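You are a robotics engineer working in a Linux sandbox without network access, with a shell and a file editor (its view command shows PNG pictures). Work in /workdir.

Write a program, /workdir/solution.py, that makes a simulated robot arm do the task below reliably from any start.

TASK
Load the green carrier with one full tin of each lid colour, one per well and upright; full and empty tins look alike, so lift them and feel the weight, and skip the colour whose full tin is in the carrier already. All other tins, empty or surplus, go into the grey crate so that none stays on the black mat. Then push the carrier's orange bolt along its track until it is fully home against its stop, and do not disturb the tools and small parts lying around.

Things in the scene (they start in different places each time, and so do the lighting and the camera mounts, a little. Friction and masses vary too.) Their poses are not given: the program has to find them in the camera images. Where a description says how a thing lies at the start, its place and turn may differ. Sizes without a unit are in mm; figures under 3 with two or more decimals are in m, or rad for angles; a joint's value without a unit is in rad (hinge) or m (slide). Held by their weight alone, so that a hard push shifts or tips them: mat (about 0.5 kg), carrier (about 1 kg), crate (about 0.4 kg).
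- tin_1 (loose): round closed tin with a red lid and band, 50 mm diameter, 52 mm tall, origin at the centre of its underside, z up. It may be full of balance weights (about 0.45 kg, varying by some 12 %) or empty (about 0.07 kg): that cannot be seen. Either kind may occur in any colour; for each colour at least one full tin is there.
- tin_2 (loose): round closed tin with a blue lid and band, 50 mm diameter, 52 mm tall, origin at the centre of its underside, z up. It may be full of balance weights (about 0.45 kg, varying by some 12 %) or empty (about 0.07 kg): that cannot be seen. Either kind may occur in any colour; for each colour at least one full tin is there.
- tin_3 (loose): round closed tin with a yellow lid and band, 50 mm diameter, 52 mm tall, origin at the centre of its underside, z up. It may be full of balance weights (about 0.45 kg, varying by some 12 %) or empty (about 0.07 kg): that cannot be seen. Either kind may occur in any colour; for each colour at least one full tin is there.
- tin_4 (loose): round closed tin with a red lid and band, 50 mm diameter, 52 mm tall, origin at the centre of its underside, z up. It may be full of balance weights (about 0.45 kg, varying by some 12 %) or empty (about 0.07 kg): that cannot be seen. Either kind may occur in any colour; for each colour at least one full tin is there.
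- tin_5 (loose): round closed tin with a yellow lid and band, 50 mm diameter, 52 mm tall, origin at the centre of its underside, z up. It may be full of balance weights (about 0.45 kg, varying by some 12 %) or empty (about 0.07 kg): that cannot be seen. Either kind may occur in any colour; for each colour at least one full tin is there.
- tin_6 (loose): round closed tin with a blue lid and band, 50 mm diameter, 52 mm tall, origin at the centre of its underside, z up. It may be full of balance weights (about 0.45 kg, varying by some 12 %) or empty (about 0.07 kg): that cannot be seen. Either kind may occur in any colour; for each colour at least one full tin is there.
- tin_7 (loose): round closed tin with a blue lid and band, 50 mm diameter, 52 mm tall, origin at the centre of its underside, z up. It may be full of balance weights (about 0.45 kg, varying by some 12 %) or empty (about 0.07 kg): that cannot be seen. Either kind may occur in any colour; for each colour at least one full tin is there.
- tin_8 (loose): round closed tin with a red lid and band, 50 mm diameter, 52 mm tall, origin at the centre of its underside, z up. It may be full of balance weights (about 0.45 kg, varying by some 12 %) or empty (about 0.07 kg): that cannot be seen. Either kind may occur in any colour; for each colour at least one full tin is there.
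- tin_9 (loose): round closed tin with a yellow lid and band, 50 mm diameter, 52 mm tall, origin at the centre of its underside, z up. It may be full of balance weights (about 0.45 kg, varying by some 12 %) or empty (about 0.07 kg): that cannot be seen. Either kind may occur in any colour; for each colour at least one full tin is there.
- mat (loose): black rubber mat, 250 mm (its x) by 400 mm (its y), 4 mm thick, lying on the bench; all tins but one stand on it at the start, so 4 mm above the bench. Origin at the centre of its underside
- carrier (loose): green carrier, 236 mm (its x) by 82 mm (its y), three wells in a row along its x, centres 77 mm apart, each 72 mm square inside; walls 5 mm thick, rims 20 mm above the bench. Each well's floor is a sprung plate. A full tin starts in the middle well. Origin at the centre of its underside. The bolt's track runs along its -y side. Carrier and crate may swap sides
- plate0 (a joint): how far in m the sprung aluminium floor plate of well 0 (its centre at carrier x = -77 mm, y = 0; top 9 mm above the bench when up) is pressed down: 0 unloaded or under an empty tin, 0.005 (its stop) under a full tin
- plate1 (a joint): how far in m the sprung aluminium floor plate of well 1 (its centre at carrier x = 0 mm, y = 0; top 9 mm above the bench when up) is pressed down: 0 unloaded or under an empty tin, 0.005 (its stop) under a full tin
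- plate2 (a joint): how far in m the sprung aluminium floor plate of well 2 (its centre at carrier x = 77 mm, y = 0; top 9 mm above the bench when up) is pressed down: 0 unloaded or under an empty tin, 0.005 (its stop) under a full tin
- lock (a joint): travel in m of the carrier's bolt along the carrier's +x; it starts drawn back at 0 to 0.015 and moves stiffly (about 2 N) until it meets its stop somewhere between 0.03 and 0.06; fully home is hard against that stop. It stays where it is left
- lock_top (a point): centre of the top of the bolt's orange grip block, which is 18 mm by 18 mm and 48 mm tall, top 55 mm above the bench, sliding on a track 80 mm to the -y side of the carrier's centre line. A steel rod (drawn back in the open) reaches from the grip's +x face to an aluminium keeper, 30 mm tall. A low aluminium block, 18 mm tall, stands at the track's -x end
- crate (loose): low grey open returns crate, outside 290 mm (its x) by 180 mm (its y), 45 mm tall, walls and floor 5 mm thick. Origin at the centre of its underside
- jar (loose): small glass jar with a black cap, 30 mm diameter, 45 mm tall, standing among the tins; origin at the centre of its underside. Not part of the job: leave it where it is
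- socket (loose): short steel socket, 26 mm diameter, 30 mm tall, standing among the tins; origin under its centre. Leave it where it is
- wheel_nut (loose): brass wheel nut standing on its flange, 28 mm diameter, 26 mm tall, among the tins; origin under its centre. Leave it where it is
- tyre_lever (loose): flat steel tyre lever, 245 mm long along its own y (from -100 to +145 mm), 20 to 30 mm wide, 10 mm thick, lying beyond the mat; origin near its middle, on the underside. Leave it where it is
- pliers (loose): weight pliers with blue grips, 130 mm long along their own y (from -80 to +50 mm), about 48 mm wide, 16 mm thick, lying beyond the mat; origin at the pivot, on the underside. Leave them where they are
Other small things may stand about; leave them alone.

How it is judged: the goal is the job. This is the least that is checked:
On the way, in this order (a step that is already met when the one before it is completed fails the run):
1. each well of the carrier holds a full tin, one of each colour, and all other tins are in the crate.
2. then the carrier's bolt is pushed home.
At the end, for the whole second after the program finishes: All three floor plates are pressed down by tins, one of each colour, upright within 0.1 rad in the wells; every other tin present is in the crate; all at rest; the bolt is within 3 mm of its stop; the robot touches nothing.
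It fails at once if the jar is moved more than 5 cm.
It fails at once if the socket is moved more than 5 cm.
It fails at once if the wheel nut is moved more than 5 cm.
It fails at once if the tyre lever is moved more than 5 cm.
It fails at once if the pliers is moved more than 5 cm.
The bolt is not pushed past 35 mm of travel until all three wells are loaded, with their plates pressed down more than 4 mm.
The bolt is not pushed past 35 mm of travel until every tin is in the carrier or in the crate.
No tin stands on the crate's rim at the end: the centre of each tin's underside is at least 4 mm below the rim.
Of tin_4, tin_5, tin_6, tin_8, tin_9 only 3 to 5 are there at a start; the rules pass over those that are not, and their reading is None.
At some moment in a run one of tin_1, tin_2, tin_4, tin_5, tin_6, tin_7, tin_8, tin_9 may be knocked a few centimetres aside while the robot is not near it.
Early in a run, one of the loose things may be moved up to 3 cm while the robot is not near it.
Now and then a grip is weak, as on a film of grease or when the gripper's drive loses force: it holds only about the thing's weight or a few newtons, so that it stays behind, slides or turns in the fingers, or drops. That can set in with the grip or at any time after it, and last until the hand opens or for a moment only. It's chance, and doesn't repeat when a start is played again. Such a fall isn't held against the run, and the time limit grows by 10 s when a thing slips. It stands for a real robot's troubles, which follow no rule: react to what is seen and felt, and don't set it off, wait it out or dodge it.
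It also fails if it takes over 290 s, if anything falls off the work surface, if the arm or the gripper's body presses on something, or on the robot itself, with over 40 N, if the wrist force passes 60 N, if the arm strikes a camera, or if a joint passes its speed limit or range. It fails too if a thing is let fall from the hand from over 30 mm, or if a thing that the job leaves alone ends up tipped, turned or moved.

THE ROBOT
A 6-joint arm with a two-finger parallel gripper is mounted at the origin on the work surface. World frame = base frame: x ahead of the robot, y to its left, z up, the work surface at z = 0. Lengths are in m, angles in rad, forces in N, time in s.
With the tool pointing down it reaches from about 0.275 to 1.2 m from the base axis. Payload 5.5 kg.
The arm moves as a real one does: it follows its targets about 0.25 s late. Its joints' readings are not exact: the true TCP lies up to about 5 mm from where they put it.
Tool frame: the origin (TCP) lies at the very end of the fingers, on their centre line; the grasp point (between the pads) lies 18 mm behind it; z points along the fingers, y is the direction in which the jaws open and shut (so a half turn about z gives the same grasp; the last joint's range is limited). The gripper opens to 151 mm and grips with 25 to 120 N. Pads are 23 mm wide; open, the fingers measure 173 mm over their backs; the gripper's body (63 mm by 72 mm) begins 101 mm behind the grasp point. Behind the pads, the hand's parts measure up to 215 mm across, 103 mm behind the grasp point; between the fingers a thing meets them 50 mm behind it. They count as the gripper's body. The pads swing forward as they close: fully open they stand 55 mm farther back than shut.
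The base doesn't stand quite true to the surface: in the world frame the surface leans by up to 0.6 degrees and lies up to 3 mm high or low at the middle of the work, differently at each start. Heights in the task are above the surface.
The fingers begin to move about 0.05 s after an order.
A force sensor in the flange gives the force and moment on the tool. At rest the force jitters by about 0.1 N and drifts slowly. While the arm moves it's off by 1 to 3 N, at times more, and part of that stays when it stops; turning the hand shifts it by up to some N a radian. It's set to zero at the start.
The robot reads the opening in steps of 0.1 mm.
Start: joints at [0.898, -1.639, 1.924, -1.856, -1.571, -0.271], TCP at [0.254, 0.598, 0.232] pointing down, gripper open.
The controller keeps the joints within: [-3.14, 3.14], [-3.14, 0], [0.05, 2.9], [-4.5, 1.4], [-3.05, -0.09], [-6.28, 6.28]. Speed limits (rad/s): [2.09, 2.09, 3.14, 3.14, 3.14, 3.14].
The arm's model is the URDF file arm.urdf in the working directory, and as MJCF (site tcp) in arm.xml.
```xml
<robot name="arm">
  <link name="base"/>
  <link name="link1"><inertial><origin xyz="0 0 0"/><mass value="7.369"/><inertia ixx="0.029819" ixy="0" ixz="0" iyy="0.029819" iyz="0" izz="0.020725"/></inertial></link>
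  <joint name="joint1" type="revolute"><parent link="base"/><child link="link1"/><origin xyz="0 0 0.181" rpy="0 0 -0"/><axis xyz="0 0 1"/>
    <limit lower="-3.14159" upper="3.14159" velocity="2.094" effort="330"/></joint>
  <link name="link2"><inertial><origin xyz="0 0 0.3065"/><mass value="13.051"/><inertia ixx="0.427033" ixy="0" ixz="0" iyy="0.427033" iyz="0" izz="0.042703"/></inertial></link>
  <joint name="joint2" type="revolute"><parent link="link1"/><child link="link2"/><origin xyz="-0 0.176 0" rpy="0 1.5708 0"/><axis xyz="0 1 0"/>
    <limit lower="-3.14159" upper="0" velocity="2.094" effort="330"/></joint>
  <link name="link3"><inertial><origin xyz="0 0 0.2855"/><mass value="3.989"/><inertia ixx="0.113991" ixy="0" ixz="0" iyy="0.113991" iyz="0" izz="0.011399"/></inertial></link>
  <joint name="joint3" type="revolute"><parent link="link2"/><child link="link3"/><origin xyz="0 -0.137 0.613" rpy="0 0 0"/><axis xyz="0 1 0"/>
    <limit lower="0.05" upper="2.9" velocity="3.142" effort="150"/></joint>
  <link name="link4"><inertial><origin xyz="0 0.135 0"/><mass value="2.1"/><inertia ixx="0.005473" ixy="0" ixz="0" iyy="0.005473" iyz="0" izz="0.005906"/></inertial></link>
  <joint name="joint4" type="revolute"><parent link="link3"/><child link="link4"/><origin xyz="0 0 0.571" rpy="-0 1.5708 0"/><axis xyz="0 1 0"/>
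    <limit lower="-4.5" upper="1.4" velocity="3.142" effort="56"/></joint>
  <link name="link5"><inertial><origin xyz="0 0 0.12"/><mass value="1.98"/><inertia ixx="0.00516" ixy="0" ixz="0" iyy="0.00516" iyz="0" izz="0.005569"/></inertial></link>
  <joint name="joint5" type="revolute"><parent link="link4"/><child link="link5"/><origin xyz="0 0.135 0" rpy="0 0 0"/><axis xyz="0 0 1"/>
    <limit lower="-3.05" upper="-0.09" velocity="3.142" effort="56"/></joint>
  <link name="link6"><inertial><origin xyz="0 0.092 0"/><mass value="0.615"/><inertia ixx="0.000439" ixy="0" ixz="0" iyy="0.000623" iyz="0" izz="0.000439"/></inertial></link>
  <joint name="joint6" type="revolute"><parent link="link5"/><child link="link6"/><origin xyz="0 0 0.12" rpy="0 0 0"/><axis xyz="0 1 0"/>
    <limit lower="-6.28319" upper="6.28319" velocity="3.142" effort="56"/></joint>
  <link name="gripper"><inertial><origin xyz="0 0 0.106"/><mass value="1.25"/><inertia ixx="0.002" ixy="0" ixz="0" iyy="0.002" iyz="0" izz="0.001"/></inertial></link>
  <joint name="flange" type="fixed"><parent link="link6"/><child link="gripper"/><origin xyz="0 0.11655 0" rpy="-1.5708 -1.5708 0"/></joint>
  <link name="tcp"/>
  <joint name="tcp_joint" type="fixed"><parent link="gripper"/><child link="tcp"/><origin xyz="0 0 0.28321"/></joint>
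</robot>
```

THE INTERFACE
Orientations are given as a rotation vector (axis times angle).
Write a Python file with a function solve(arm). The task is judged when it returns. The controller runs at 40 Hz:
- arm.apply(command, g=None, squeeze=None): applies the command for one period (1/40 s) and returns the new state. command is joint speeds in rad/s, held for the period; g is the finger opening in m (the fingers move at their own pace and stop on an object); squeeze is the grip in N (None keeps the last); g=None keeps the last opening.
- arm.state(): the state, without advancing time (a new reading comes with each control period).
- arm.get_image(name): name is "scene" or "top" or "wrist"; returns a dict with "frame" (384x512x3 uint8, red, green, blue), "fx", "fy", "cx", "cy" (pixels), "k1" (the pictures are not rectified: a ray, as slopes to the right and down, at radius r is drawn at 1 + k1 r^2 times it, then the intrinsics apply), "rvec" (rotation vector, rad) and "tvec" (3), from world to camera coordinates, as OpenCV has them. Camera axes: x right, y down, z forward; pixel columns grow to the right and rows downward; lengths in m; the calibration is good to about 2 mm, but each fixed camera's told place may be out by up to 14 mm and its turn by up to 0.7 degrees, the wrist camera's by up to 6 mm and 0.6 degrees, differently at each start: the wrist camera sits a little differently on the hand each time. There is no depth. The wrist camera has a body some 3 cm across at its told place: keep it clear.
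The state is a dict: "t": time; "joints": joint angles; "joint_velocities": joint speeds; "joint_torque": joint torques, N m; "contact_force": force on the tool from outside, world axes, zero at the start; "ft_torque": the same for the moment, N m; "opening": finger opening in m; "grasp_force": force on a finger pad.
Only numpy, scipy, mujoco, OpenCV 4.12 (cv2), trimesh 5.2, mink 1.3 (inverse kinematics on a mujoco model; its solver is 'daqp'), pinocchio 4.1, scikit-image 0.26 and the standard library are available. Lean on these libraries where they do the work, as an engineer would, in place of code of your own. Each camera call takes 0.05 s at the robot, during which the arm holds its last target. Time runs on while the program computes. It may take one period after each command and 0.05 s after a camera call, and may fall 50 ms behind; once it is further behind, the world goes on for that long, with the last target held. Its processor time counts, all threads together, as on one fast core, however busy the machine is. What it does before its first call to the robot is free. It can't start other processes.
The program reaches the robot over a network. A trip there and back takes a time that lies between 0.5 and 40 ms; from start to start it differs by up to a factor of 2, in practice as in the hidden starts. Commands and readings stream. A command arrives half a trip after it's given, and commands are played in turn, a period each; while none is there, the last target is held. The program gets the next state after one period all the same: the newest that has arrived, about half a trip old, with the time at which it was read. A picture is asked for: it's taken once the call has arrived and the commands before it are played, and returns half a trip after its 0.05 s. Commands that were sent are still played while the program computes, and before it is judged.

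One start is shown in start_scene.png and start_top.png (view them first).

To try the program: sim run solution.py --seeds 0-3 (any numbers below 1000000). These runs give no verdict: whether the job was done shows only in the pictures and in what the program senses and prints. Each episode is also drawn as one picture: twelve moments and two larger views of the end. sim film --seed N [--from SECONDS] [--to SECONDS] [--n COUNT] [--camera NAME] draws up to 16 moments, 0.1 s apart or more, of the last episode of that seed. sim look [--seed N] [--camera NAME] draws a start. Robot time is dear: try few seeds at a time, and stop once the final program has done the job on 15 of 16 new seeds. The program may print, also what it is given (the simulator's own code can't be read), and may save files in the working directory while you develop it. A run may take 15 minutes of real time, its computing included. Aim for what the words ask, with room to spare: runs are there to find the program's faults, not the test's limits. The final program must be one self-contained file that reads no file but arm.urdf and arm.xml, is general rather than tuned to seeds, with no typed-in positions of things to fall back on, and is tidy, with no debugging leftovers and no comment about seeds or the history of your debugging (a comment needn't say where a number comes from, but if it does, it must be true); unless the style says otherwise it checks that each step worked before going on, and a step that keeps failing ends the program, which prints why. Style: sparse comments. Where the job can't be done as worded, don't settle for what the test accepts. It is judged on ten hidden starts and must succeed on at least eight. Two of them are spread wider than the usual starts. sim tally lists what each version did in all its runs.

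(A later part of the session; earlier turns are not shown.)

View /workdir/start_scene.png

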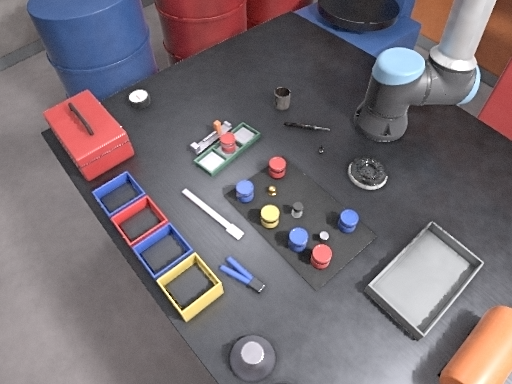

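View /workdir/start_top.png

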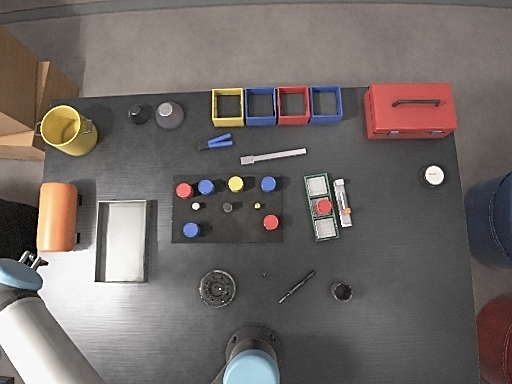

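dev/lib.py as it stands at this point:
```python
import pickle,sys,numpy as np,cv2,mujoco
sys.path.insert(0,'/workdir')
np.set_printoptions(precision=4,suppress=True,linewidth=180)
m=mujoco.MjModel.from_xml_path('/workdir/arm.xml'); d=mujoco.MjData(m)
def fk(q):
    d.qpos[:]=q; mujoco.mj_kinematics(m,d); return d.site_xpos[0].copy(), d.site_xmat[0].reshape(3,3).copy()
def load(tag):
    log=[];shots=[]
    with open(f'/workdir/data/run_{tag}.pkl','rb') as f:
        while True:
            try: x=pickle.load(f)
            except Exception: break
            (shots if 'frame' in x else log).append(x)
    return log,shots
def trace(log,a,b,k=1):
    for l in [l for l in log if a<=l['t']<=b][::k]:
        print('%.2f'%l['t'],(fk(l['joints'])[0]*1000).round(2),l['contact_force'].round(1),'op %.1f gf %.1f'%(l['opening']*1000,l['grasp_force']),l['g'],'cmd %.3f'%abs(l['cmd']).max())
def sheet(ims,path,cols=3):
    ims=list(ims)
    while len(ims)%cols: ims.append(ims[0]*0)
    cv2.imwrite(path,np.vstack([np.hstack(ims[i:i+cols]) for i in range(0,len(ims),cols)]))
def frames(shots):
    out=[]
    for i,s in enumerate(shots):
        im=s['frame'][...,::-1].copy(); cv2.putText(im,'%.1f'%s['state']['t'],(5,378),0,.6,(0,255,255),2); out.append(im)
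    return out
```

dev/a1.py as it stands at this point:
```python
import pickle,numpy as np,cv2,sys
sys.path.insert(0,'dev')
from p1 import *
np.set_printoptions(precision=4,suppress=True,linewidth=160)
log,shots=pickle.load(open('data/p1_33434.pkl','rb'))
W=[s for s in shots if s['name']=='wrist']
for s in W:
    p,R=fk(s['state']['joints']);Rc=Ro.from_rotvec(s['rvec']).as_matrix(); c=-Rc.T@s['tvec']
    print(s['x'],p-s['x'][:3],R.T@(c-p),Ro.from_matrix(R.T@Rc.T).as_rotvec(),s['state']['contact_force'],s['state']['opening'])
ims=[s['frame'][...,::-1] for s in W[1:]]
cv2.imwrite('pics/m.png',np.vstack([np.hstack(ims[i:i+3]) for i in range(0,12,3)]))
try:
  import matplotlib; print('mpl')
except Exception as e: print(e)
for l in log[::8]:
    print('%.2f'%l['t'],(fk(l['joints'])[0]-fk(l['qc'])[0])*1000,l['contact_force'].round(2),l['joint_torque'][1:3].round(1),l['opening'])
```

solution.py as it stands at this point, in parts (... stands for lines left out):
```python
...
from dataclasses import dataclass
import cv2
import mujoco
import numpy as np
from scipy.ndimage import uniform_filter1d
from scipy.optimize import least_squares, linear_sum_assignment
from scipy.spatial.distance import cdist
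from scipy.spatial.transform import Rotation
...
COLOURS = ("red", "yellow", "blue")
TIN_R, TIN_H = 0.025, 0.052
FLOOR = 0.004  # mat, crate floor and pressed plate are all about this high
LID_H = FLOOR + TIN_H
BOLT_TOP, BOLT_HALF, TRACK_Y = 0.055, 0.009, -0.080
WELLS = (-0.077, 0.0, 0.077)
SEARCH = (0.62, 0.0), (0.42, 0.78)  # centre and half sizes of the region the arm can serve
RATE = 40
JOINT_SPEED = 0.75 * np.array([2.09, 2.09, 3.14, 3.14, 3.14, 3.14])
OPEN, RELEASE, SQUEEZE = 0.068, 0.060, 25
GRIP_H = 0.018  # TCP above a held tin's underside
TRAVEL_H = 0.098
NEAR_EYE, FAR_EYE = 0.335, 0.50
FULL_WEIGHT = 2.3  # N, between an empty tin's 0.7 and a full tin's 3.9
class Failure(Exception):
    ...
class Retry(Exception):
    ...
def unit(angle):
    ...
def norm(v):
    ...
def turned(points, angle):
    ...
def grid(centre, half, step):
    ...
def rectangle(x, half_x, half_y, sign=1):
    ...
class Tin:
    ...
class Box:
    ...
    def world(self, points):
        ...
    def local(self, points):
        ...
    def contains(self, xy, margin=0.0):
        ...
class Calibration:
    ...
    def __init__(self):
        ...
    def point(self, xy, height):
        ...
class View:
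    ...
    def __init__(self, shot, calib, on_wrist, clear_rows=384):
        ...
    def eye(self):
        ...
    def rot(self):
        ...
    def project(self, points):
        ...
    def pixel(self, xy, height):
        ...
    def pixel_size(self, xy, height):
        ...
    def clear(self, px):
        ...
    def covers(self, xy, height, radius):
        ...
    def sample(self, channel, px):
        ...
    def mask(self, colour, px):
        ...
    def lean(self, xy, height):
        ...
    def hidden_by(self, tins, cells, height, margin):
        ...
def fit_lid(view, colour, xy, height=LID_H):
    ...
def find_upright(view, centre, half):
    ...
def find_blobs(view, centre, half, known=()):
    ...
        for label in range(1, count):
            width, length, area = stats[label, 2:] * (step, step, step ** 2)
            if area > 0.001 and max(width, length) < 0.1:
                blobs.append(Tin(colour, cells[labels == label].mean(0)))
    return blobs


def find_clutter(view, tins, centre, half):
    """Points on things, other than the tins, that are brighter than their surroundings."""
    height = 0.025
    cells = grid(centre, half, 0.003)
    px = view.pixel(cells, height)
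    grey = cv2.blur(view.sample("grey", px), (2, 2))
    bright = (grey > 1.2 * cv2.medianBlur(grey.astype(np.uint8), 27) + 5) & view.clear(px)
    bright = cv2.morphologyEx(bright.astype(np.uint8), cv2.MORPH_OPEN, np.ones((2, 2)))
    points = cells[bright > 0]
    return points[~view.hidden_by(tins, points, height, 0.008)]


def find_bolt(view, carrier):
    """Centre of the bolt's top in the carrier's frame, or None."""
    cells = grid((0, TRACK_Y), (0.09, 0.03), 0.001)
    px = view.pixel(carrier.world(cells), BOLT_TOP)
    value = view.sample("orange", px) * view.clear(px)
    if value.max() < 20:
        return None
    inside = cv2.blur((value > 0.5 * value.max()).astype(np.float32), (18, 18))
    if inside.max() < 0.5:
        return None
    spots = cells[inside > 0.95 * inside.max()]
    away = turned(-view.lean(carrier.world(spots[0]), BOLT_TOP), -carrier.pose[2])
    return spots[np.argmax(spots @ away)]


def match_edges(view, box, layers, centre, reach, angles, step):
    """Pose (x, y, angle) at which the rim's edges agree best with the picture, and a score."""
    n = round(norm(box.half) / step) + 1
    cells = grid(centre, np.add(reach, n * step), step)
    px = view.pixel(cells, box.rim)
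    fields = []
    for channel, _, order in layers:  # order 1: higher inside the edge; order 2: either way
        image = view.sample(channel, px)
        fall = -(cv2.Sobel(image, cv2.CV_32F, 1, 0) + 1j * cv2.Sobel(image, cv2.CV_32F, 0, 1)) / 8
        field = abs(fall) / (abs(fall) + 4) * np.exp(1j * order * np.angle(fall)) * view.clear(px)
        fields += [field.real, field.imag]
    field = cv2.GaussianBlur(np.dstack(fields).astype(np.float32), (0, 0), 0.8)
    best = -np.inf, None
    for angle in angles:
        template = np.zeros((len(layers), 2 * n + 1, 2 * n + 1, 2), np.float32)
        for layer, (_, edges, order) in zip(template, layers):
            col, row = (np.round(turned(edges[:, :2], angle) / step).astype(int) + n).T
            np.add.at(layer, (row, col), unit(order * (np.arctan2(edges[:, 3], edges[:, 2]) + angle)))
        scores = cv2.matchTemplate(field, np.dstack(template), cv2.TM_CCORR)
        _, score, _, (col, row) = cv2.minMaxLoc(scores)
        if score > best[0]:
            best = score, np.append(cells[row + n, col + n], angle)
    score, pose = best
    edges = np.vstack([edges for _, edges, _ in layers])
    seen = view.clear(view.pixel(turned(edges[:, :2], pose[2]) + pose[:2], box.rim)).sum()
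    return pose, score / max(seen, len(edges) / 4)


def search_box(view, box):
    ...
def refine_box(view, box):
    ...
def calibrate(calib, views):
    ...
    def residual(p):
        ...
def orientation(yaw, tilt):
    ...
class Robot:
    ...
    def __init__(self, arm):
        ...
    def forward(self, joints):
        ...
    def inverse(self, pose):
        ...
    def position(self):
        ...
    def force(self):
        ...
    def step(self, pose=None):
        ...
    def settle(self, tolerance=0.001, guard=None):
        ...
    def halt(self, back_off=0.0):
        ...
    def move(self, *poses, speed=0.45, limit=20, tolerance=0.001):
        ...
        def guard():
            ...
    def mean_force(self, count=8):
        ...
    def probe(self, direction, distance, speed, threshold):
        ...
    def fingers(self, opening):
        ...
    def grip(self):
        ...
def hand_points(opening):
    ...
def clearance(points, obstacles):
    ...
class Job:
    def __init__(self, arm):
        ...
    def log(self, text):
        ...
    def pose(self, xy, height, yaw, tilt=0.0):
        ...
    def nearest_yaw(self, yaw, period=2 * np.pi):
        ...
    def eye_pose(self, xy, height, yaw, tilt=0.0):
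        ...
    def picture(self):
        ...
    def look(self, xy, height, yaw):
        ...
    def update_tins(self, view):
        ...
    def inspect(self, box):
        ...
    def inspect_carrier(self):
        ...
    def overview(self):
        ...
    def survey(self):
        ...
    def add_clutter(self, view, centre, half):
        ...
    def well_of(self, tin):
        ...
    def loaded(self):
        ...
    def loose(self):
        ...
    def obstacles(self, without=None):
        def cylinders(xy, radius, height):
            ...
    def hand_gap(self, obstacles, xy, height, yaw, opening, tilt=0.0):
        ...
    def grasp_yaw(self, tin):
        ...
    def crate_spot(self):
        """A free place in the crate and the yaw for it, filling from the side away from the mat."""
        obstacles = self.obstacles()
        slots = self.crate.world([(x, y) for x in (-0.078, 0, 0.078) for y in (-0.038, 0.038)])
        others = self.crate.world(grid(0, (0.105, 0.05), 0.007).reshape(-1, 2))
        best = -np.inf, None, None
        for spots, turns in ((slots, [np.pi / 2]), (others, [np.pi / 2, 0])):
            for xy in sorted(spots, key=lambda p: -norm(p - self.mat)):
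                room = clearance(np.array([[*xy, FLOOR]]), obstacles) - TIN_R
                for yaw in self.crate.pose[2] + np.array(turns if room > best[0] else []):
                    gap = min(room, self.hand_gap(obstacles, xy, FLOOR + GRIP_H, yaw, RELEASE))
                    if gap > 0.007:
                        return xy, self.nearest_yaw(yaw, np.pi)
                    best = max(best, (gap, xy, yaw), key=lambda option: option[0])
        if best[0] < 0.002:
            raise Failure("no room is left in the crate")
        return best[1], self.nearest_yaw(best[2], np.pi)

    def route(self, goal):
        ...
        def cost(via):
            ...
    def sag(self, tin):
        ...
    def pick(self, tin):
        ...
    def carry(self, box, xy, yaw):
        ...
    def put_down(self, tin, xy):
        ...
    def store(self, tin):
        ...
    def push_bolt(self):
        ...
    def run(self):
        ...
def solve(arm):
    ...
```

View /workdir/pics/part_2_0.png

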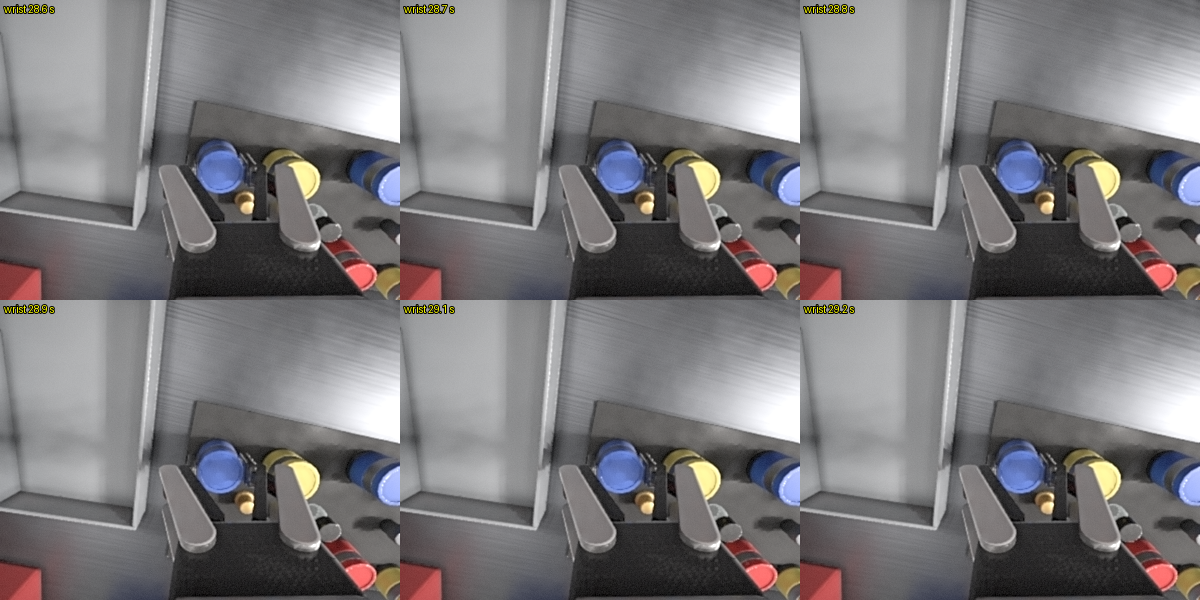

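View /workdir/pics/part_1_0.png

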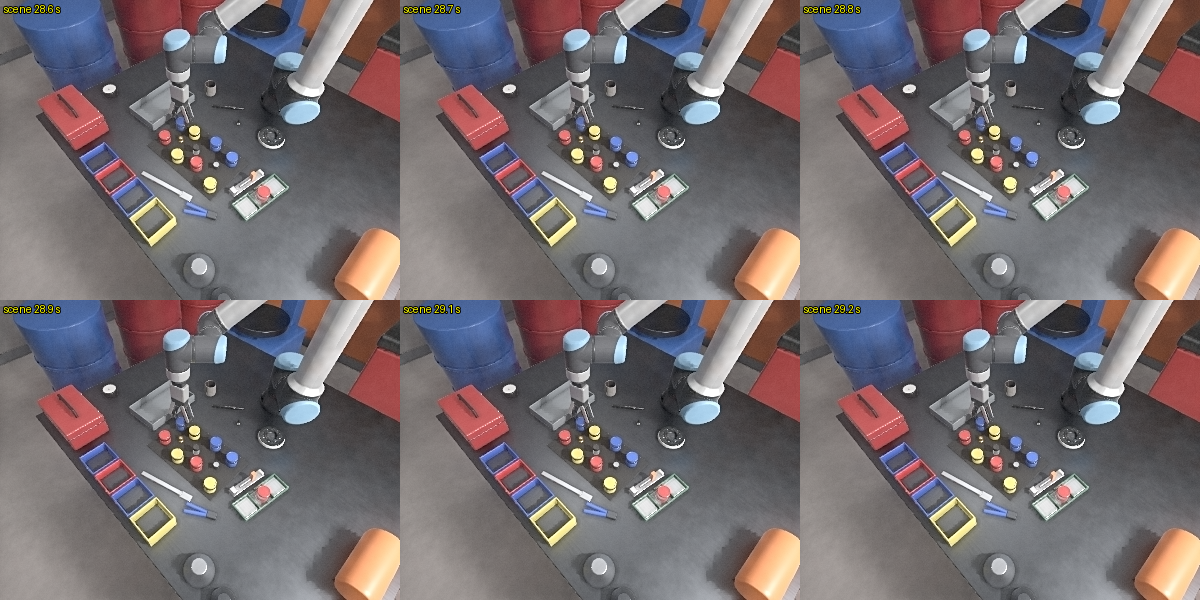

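```bash
cd /workdir; cat >> dev/lib.py <<'E'
class Replay:
    def __init__(s,tag):
        s.log,s.shots=load(tag); s.i=0; s.s=dict(s.shots[0]['state']); s.s['joints']=s.s['joints'].copy()
    def state(s): return s.s
    def apply(s,c,g=None,squeeze=None):
        s.s=dict(s.s,joints=s.s['joints']+c/40,t=s.s['t']+.025); return s.s
    def get_image(s,n):
        s.i+=1; return s.shots[s.i-1]
def ortho(v,c,half,step,h):
    import solution as S
    cells=S.grid(c,half,step); px=v.pixel(cells,h)
    return cv2.remap(v.shot['frame'][...,::-1].copy(),px.astype('f4'),None,1), (lambda p: tuple(np.round((p-cells[0,0])/step).astype(int)))
E
cat > dev/a4.py <<'E'
from lib import *
import solution as S
r=Replay(sys.argv[1]); j=S.Job(r); j.survey()
ims=[]
for s in [s for s in r.shots if s['name']=='wrist'][1:6]+[r.shots[9]]:
    v=S.View(s,j.calib,True,183)
    im,f=ortho(v,j.mat,(.2,.28),.001,.025)
    for p in S.find_clutter(v,j.tins,j.mat,.28): cv2.circle(im,f(p),1,(255,0,255),-1)
    ims.append(im)
sheet(ims,'pics/m.png')
E
python dev/a4.py 1e2a
```

View /workdir/pics/m.png

```text
   0.1 s  DBG spots [[0.604, -0.21], [0.603, -0.003], [0.487, -0.135], [0.631, -0.091], [0.633, 0.108], [0.494, -0.221], [0.464, -0.02], [0.476, 0.088], [0.732, 0.129]]
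   6.8 s  DBG calib 70 0.15 0.44 [-0.0068 -0.0043 -0.0012  0.0006 -0.0207  0.0033] [ 0.0047 -0.0109  0.0085]
   6.8 s  DBG calib 70 0.14 0.41 [-0.0068 -0.0035 -0.0025 -0.0003 -0.0207  0.0055] [ 0.0037 -0.0076  0.0069]
   8.3 s  DBG crate [ 0.457  -0.393   0.0873] 0.75
  10.3 s  DBG carrier [ 0.499   0.277  -0.1134] 0.56
  10.3 s  DBG bolt [-0.028 -0.081]
  10.3 s  tins: red, red, red, yellow, yellow, yellow, blue, blue, blue
```

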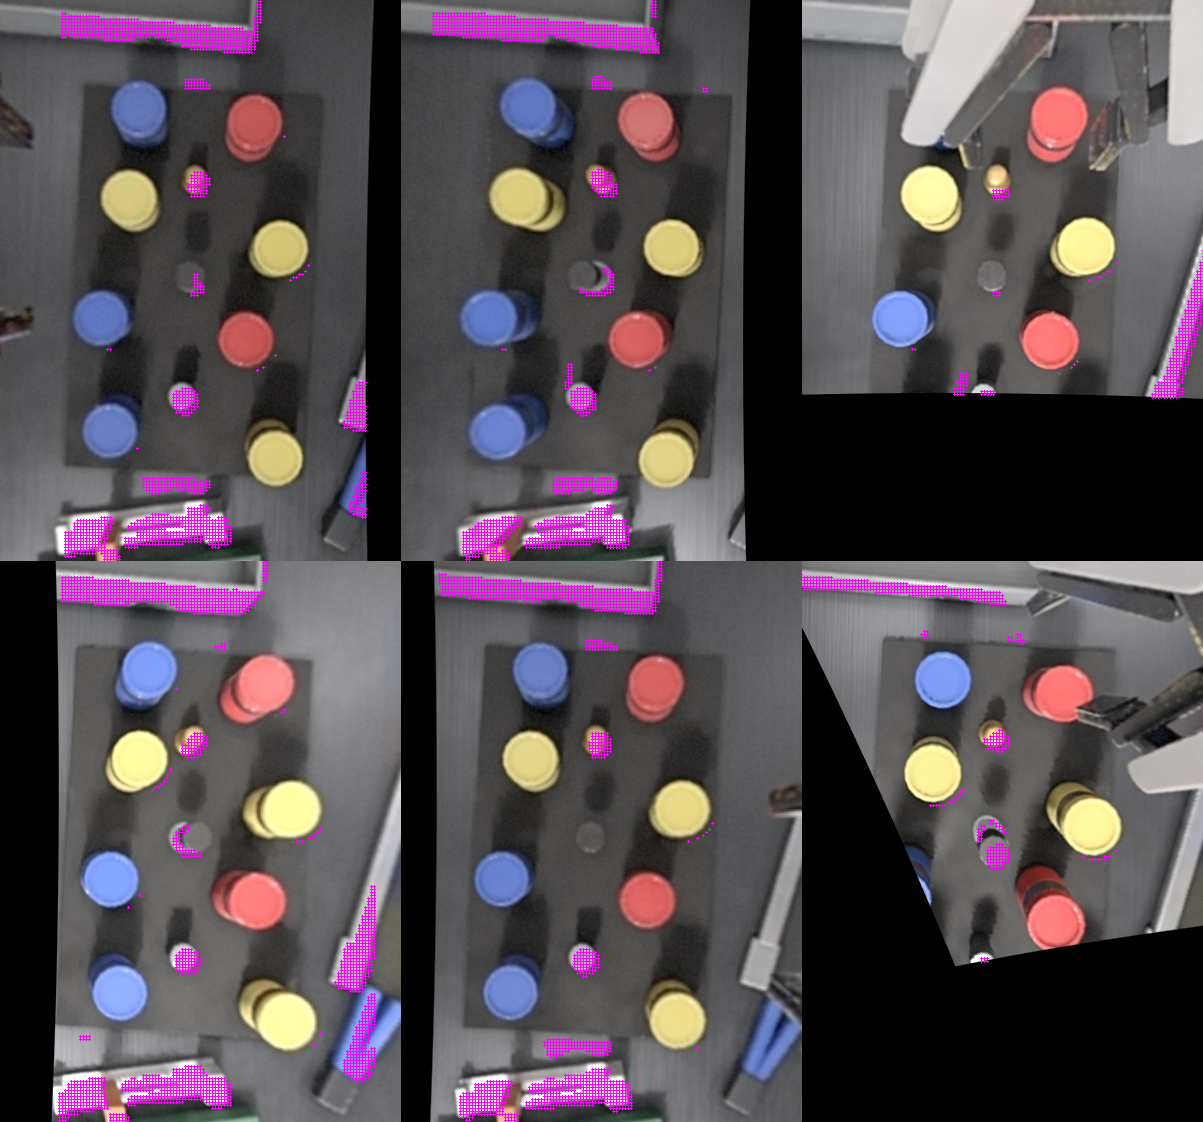

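```bash
cd /workdir; python - <<'E'
s=open('solution.py').read()
a=s.index('def find_clutter'); b=s.index('def find_bolt')
s=s[:a]+'''def edge_field(view, channel, px, order):
    """Edge directions as vectors; with order 2 it does not matter which side is the higher."""
    image = view.sample(channel, px)
    fall = -(cv2.Sobel(image, cv2.CV_32F, 1, 0) + 1j * cv2.Sobel(image, cv2.CV_32F, 0, 1)) / 8
    field = abs(fall) / (abs(fall) + 4) * np.exp(1j * order * np.angle(fall)) * view.clear(px)
    return np.dstack([field.real, field.imag]).astype(np.float32)


def find_circle(views, radius, height, centre, half, avoid):
    """Best place for a level circle of this size, away from the points to avoid, and its score."""
    step = 0.0015
    ring = grid(0, radius + step, step)
    template = (np.maximum(1 - abs(norm(ring) - radius) / step, 0)[..., None]
                * unit(2 * np.arctan2(ring[..., 1], ring[..., 0]))).astype(np.float32)
    n = len(ring) // 2
    cells = grid(centre, np.add(half, n * step), step)
    total, count = 0, 0
    for view in views:
        px = view.pixel(cells, height)
        total += cv2.matchTemplate(edge_field(view, "grey", px, 2), template, cv2.TM_CCORR)
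        count += view.clear(px[n:-n, n:-n])
    cells = cells[n:-n, n:-n].reshape(-1, 2)
    score = (total / np.maximum(count, len(views) / 2)).ravel() / norm(template).sum()
    for xy, distance in avoid:
        score[norm(cells - xy) < distance] = 0
    return cells[score.argmax()], score.max()


'''+s[b:]
a=s.index('    fields = []'); b=s.index('    best = -np.inf, None\n    for angle')
s=s[:a]+'''    field = np.dstack([edge_field(view, channel, px, order) for channel, _, order in layers])
    field = cv2.GaussianBlur(field, (0, 0), 0.8)
'''+s[b:]
open('solution.py','w').write(s)
E
cat > dev/a4.py <<'E'
from lib import *
import solution as S,time
S.Job.add_clutter=lambda *a:None
r=Replay(sys.argv[1]); j=S.Job(r); j.survey()
V=[S.View(s,j.calib,True,183) for s in [s for s in r.shots if s['name']=='wrist'][1:6]]
def run(V,c,tins):
  for rad,h in ((.015,.049),(.013,.034),(.014,.007),(.014,.009),(.010,.02),(.009,.023)):
    av=[(t.xy,.035) for t in tins]; out=[]
    t0=time.time()
    for k in range(4):
        p,sc=S.find_circle(V,rad,h,c,(.11,.2),av); av.append((p,.025)); out.append('%s %.2f'%(p.round(3),sc))
    print(rad,h,out,'%.2f'%((time.time()-t0)/4))
run(V,j.mat,j.tins)
for v in V[::2]: print();run([v],j.mat,j.tins)
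log,shots=pickle.load(open('data/p1_33434.pkl','rb')); cal=S.Calibration()
V=[S.View(s,cal,True,183) for s in shots if s['name']=='wrist'][1:10]
S.calibrate(cal,V); print()
run(V,np.array([.53,-.09]),sum([S.find_upright(v,v.eye[:2],.3) for v in V],[]))
E
python dev/a4.py 1e2a
```

```text
   0.1 s  DBG spots [[0.604, -0.21], [0.603, -0.003], [0.487, -0.135], [0.631, -0.091], [0.633, 0.108], [0.494, -0.221], [0.464, -0.02], [0.476, 0.088], [0.732, 0.129]]
   6.8 s  DBG calib 70 0.15 0.44 [-0.0068 -0.0043 -0.0012  0.0006 -0.0207  0.0033] [ 0.0047 -0.0109  0.0085]
   6.8 s  DBG calib 70 0.14 0.41 [-0.0068 -0.0035 -0.0025 -0.0003 -0.0207  0.0055] [ 0.0037 -0.0076  0.0069]
   8.3 s  DBG crate [ 0.457  -0.393   0.0873] 0.75
  10.3 s  DBG carrier [ 0.499   0.277  -0.1134] 0.56
  10.3 s  DBG bolt [-0.028 -0.081]
  10.3 s  tins: red, red, red, yellow, yellow, yellow, blue, blue, blue
0.015 0.049 ['[0.525 0.056] 0.50', '[ 0.535 -0.058] 0.49', '[ 0.538 -0.151] 0.34', '[0.493 0.14 ] 0.27'] 0.07
0.013 0.034 ['[0.526 0.059] 0.97', '[ 0.54  -0.153] 0.53', '[ 0.535 -0.061] 0.39', '[0.49  0.144] 0.30'] 0.06
0.014 0.007 ['[ 0.54 -0.16] 0.76', '[0.526 0.066] 0.56', '[ 0.535 -0.058] 0.40', '[ 0.543 -0.1  ] 0.35'] 0.06
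0.014 0.009 ['[ 0.54  -0.159] 0.75', '[0.526 0.065] 0.57', '[ 0.534 -0.058] 0.40', '[ 0.543 -0.1  ] 0.35'] 0.06
0.01 0.02 ['[ 0.54  -0.162] 0.76', '[0.526 0.059] 0.59', '[ 0.54 -0.06] 0.26', '[0.534 0.021] 0.25'] 0.06
0.009 0.023 ['[ 0.54 -0.16] 0.81', '[0.526 0.057] 0.57', '[ 0.54  -0.061] 0.21', '[ 0.544 -0.094] 0.21'] 0.06

0.015 0.049 ['[ 0.535 -0.058] 0.57', '[0.529 0.057] 0.57', '[ 0.538 -0.15 ] 0.50', '[0.492 0.14 ] 0.39'] 0.02
0.013 0.034 ['[0.526 0.059] 0.88', '[ 0.54  -0.153] 0.71', '[ 0.535 -0.061] 0.45', '[0.489 0.144] 0.41'] 0.02
0.014 0.007 ['[0.526 0.065] 0.88', '[ 0.54  -0.159] 0.71', '[ 0.535 -0.057] 0.45', '[0.534 0.027] 0.33'] 0.02
0.014 0.009 ['[0.526 0.065] 0.88', '[ 0.54  -0.159] 0.71', '[ 0.535 -0.057] 0.46', '[0.534 0.026] 0.32'] 0.02
0.01 0.02 ['[ 0.54  -0.162] 0.78', '[0.528 0.06 ] 0.62', '[0.534 0.02 ] 0.34', '[ 0.537 -0.052] 0.30'] 0.02
0.009 0.023 ['[ 0.54 -0.16] 0.81', '[0.526 0.059] 0.57', '[0.535 0.018] 0.32', '[ 0.507 -0.183] 0.29'] 0.02

0.015 0.049 ['[0.528 0.057] 0.54', '[ 0.535 -0.058] 0.52', '[ 0.54 -0.15] 0.48', '[0.534 0.018] 0.37'] 0.02
0.013 0.034 ['[0.528 0.059] 0.66', '[ 0.54  -0.151] 0.63', '[ 0.535 -0.061] 0.48', '[0.534 0.02 ] 0.42'] 0.02
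0.014 0.007 ['[0.526 0.068] 0.69', '[ 0.54 -0.16] 0.64', '[ 0.535 -0.063] 0.45', '[0.534 0.026] 0.43'] 0.02
0.014 0.009 ['[0.526 0.066] 0.66', '[ 0.54  -0.159] 0.62', '[ 0.535 -0.063] 0.45', '[0.534 0.026] 0.42'] 0.02
0.01 0.02 ['[ 0.54  -0.151] 0.80', '[0.526 0.059] 0.75', '[ 0.543 -0.094] 0.36', '[0.537 0.021] 0.33'] 0.02
0.009 0.023 ['[ 0.54 -0.15] 0.85', '[0.526 0.057] 0.71', '[ 0.541 -0.094] 0.36', '[ 0.591 -0.067] 0.34'] 0.02

0.015 0.049 ['[0.528 0.057] 0.59', '[ 0.538 -0.151] 0.52', '[ 0.535 -0.06 ] 0.51', '[0.492 0.14 ] 0.43'] 0.02
0.013 0.034 ['[0.526 0.059] 0.90', '[ 0.54  -0.154] 0.72', '[ 0.534 -0.061] 0.43', '[0.49  0.144] 0.42'] 0.02
0.014 0.007 ['[0.526 0.065] 0.88', '[ 0.54  -0.159] 0.69', '[ 0.534 -0.058] 0.46', '[0.534 0.03 ] 0.38'] 0.02
0.014 0.009 ['[0.526 0.065] 0.89', '[ 0.54  -0.159] 0.69', '[ 0.534 -0.058] 0.47', '[0.534 0.029] 0.38'] 0.02
0.01 0.02 ['[ 0.54  -0.162] 0.74', '[0.528 0.06 ] 0.58', '[ 0.535 -0.052] 0.38', '[0.534 0.021] 0.32'] 0.02
0.009 0.023 ['[ 0.54 -0.16] 0.76', '[0.528 0.059] 0.53', '[ 0.535 -0.052] 0.33', '[0.463 0.015] 0.31'] 0.02

0.015 0.049 ['[0.532 0.02 ] 0.55', '[ 0.53  -0.096] 0.51', '[ 0.524 -0.184] 0.24', '[ 0.58  -0.218] 0.20'] 0.11
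0.013 0.034 ['[0.53  0.021] 1.06', '[ 0.533 -0.102] 0.42', '[ 0.527 -0.195] 0.33', '[ 0.56 -0.13] 0.22'] 0.11
0.014 0.007 ['[0.533 0.023] 0.53', '[ 0.527 -0.209] 0.48', '[ 0.53  -0.096] 0.42', '[ 0.552 -0.007] 0.29'] 0.11
0.014 0.009 ['[0.533 0.023] 0.54', '[ 0.527 -0.209] 0.50', '[ 0.53  -0.096] 0.43', '[ 0.552 -0.007] 0.29'] 0.11
0.01 0.02 ['[ 0.524 -0.206] 0.78', '[0.53  0.026] 0.52', '[ 0.53  -0.096] 0.30', '[ 0.564 -0.141] 0.23'] 0.11
0.009 0.023 ['[ 0.524 -0.202] 0.81', '[0.529 0.024] 0.48', '[ 0.533 -0.094] 0.27', '[ 0.564 -0.14 ] 0.22'] 0.11
```

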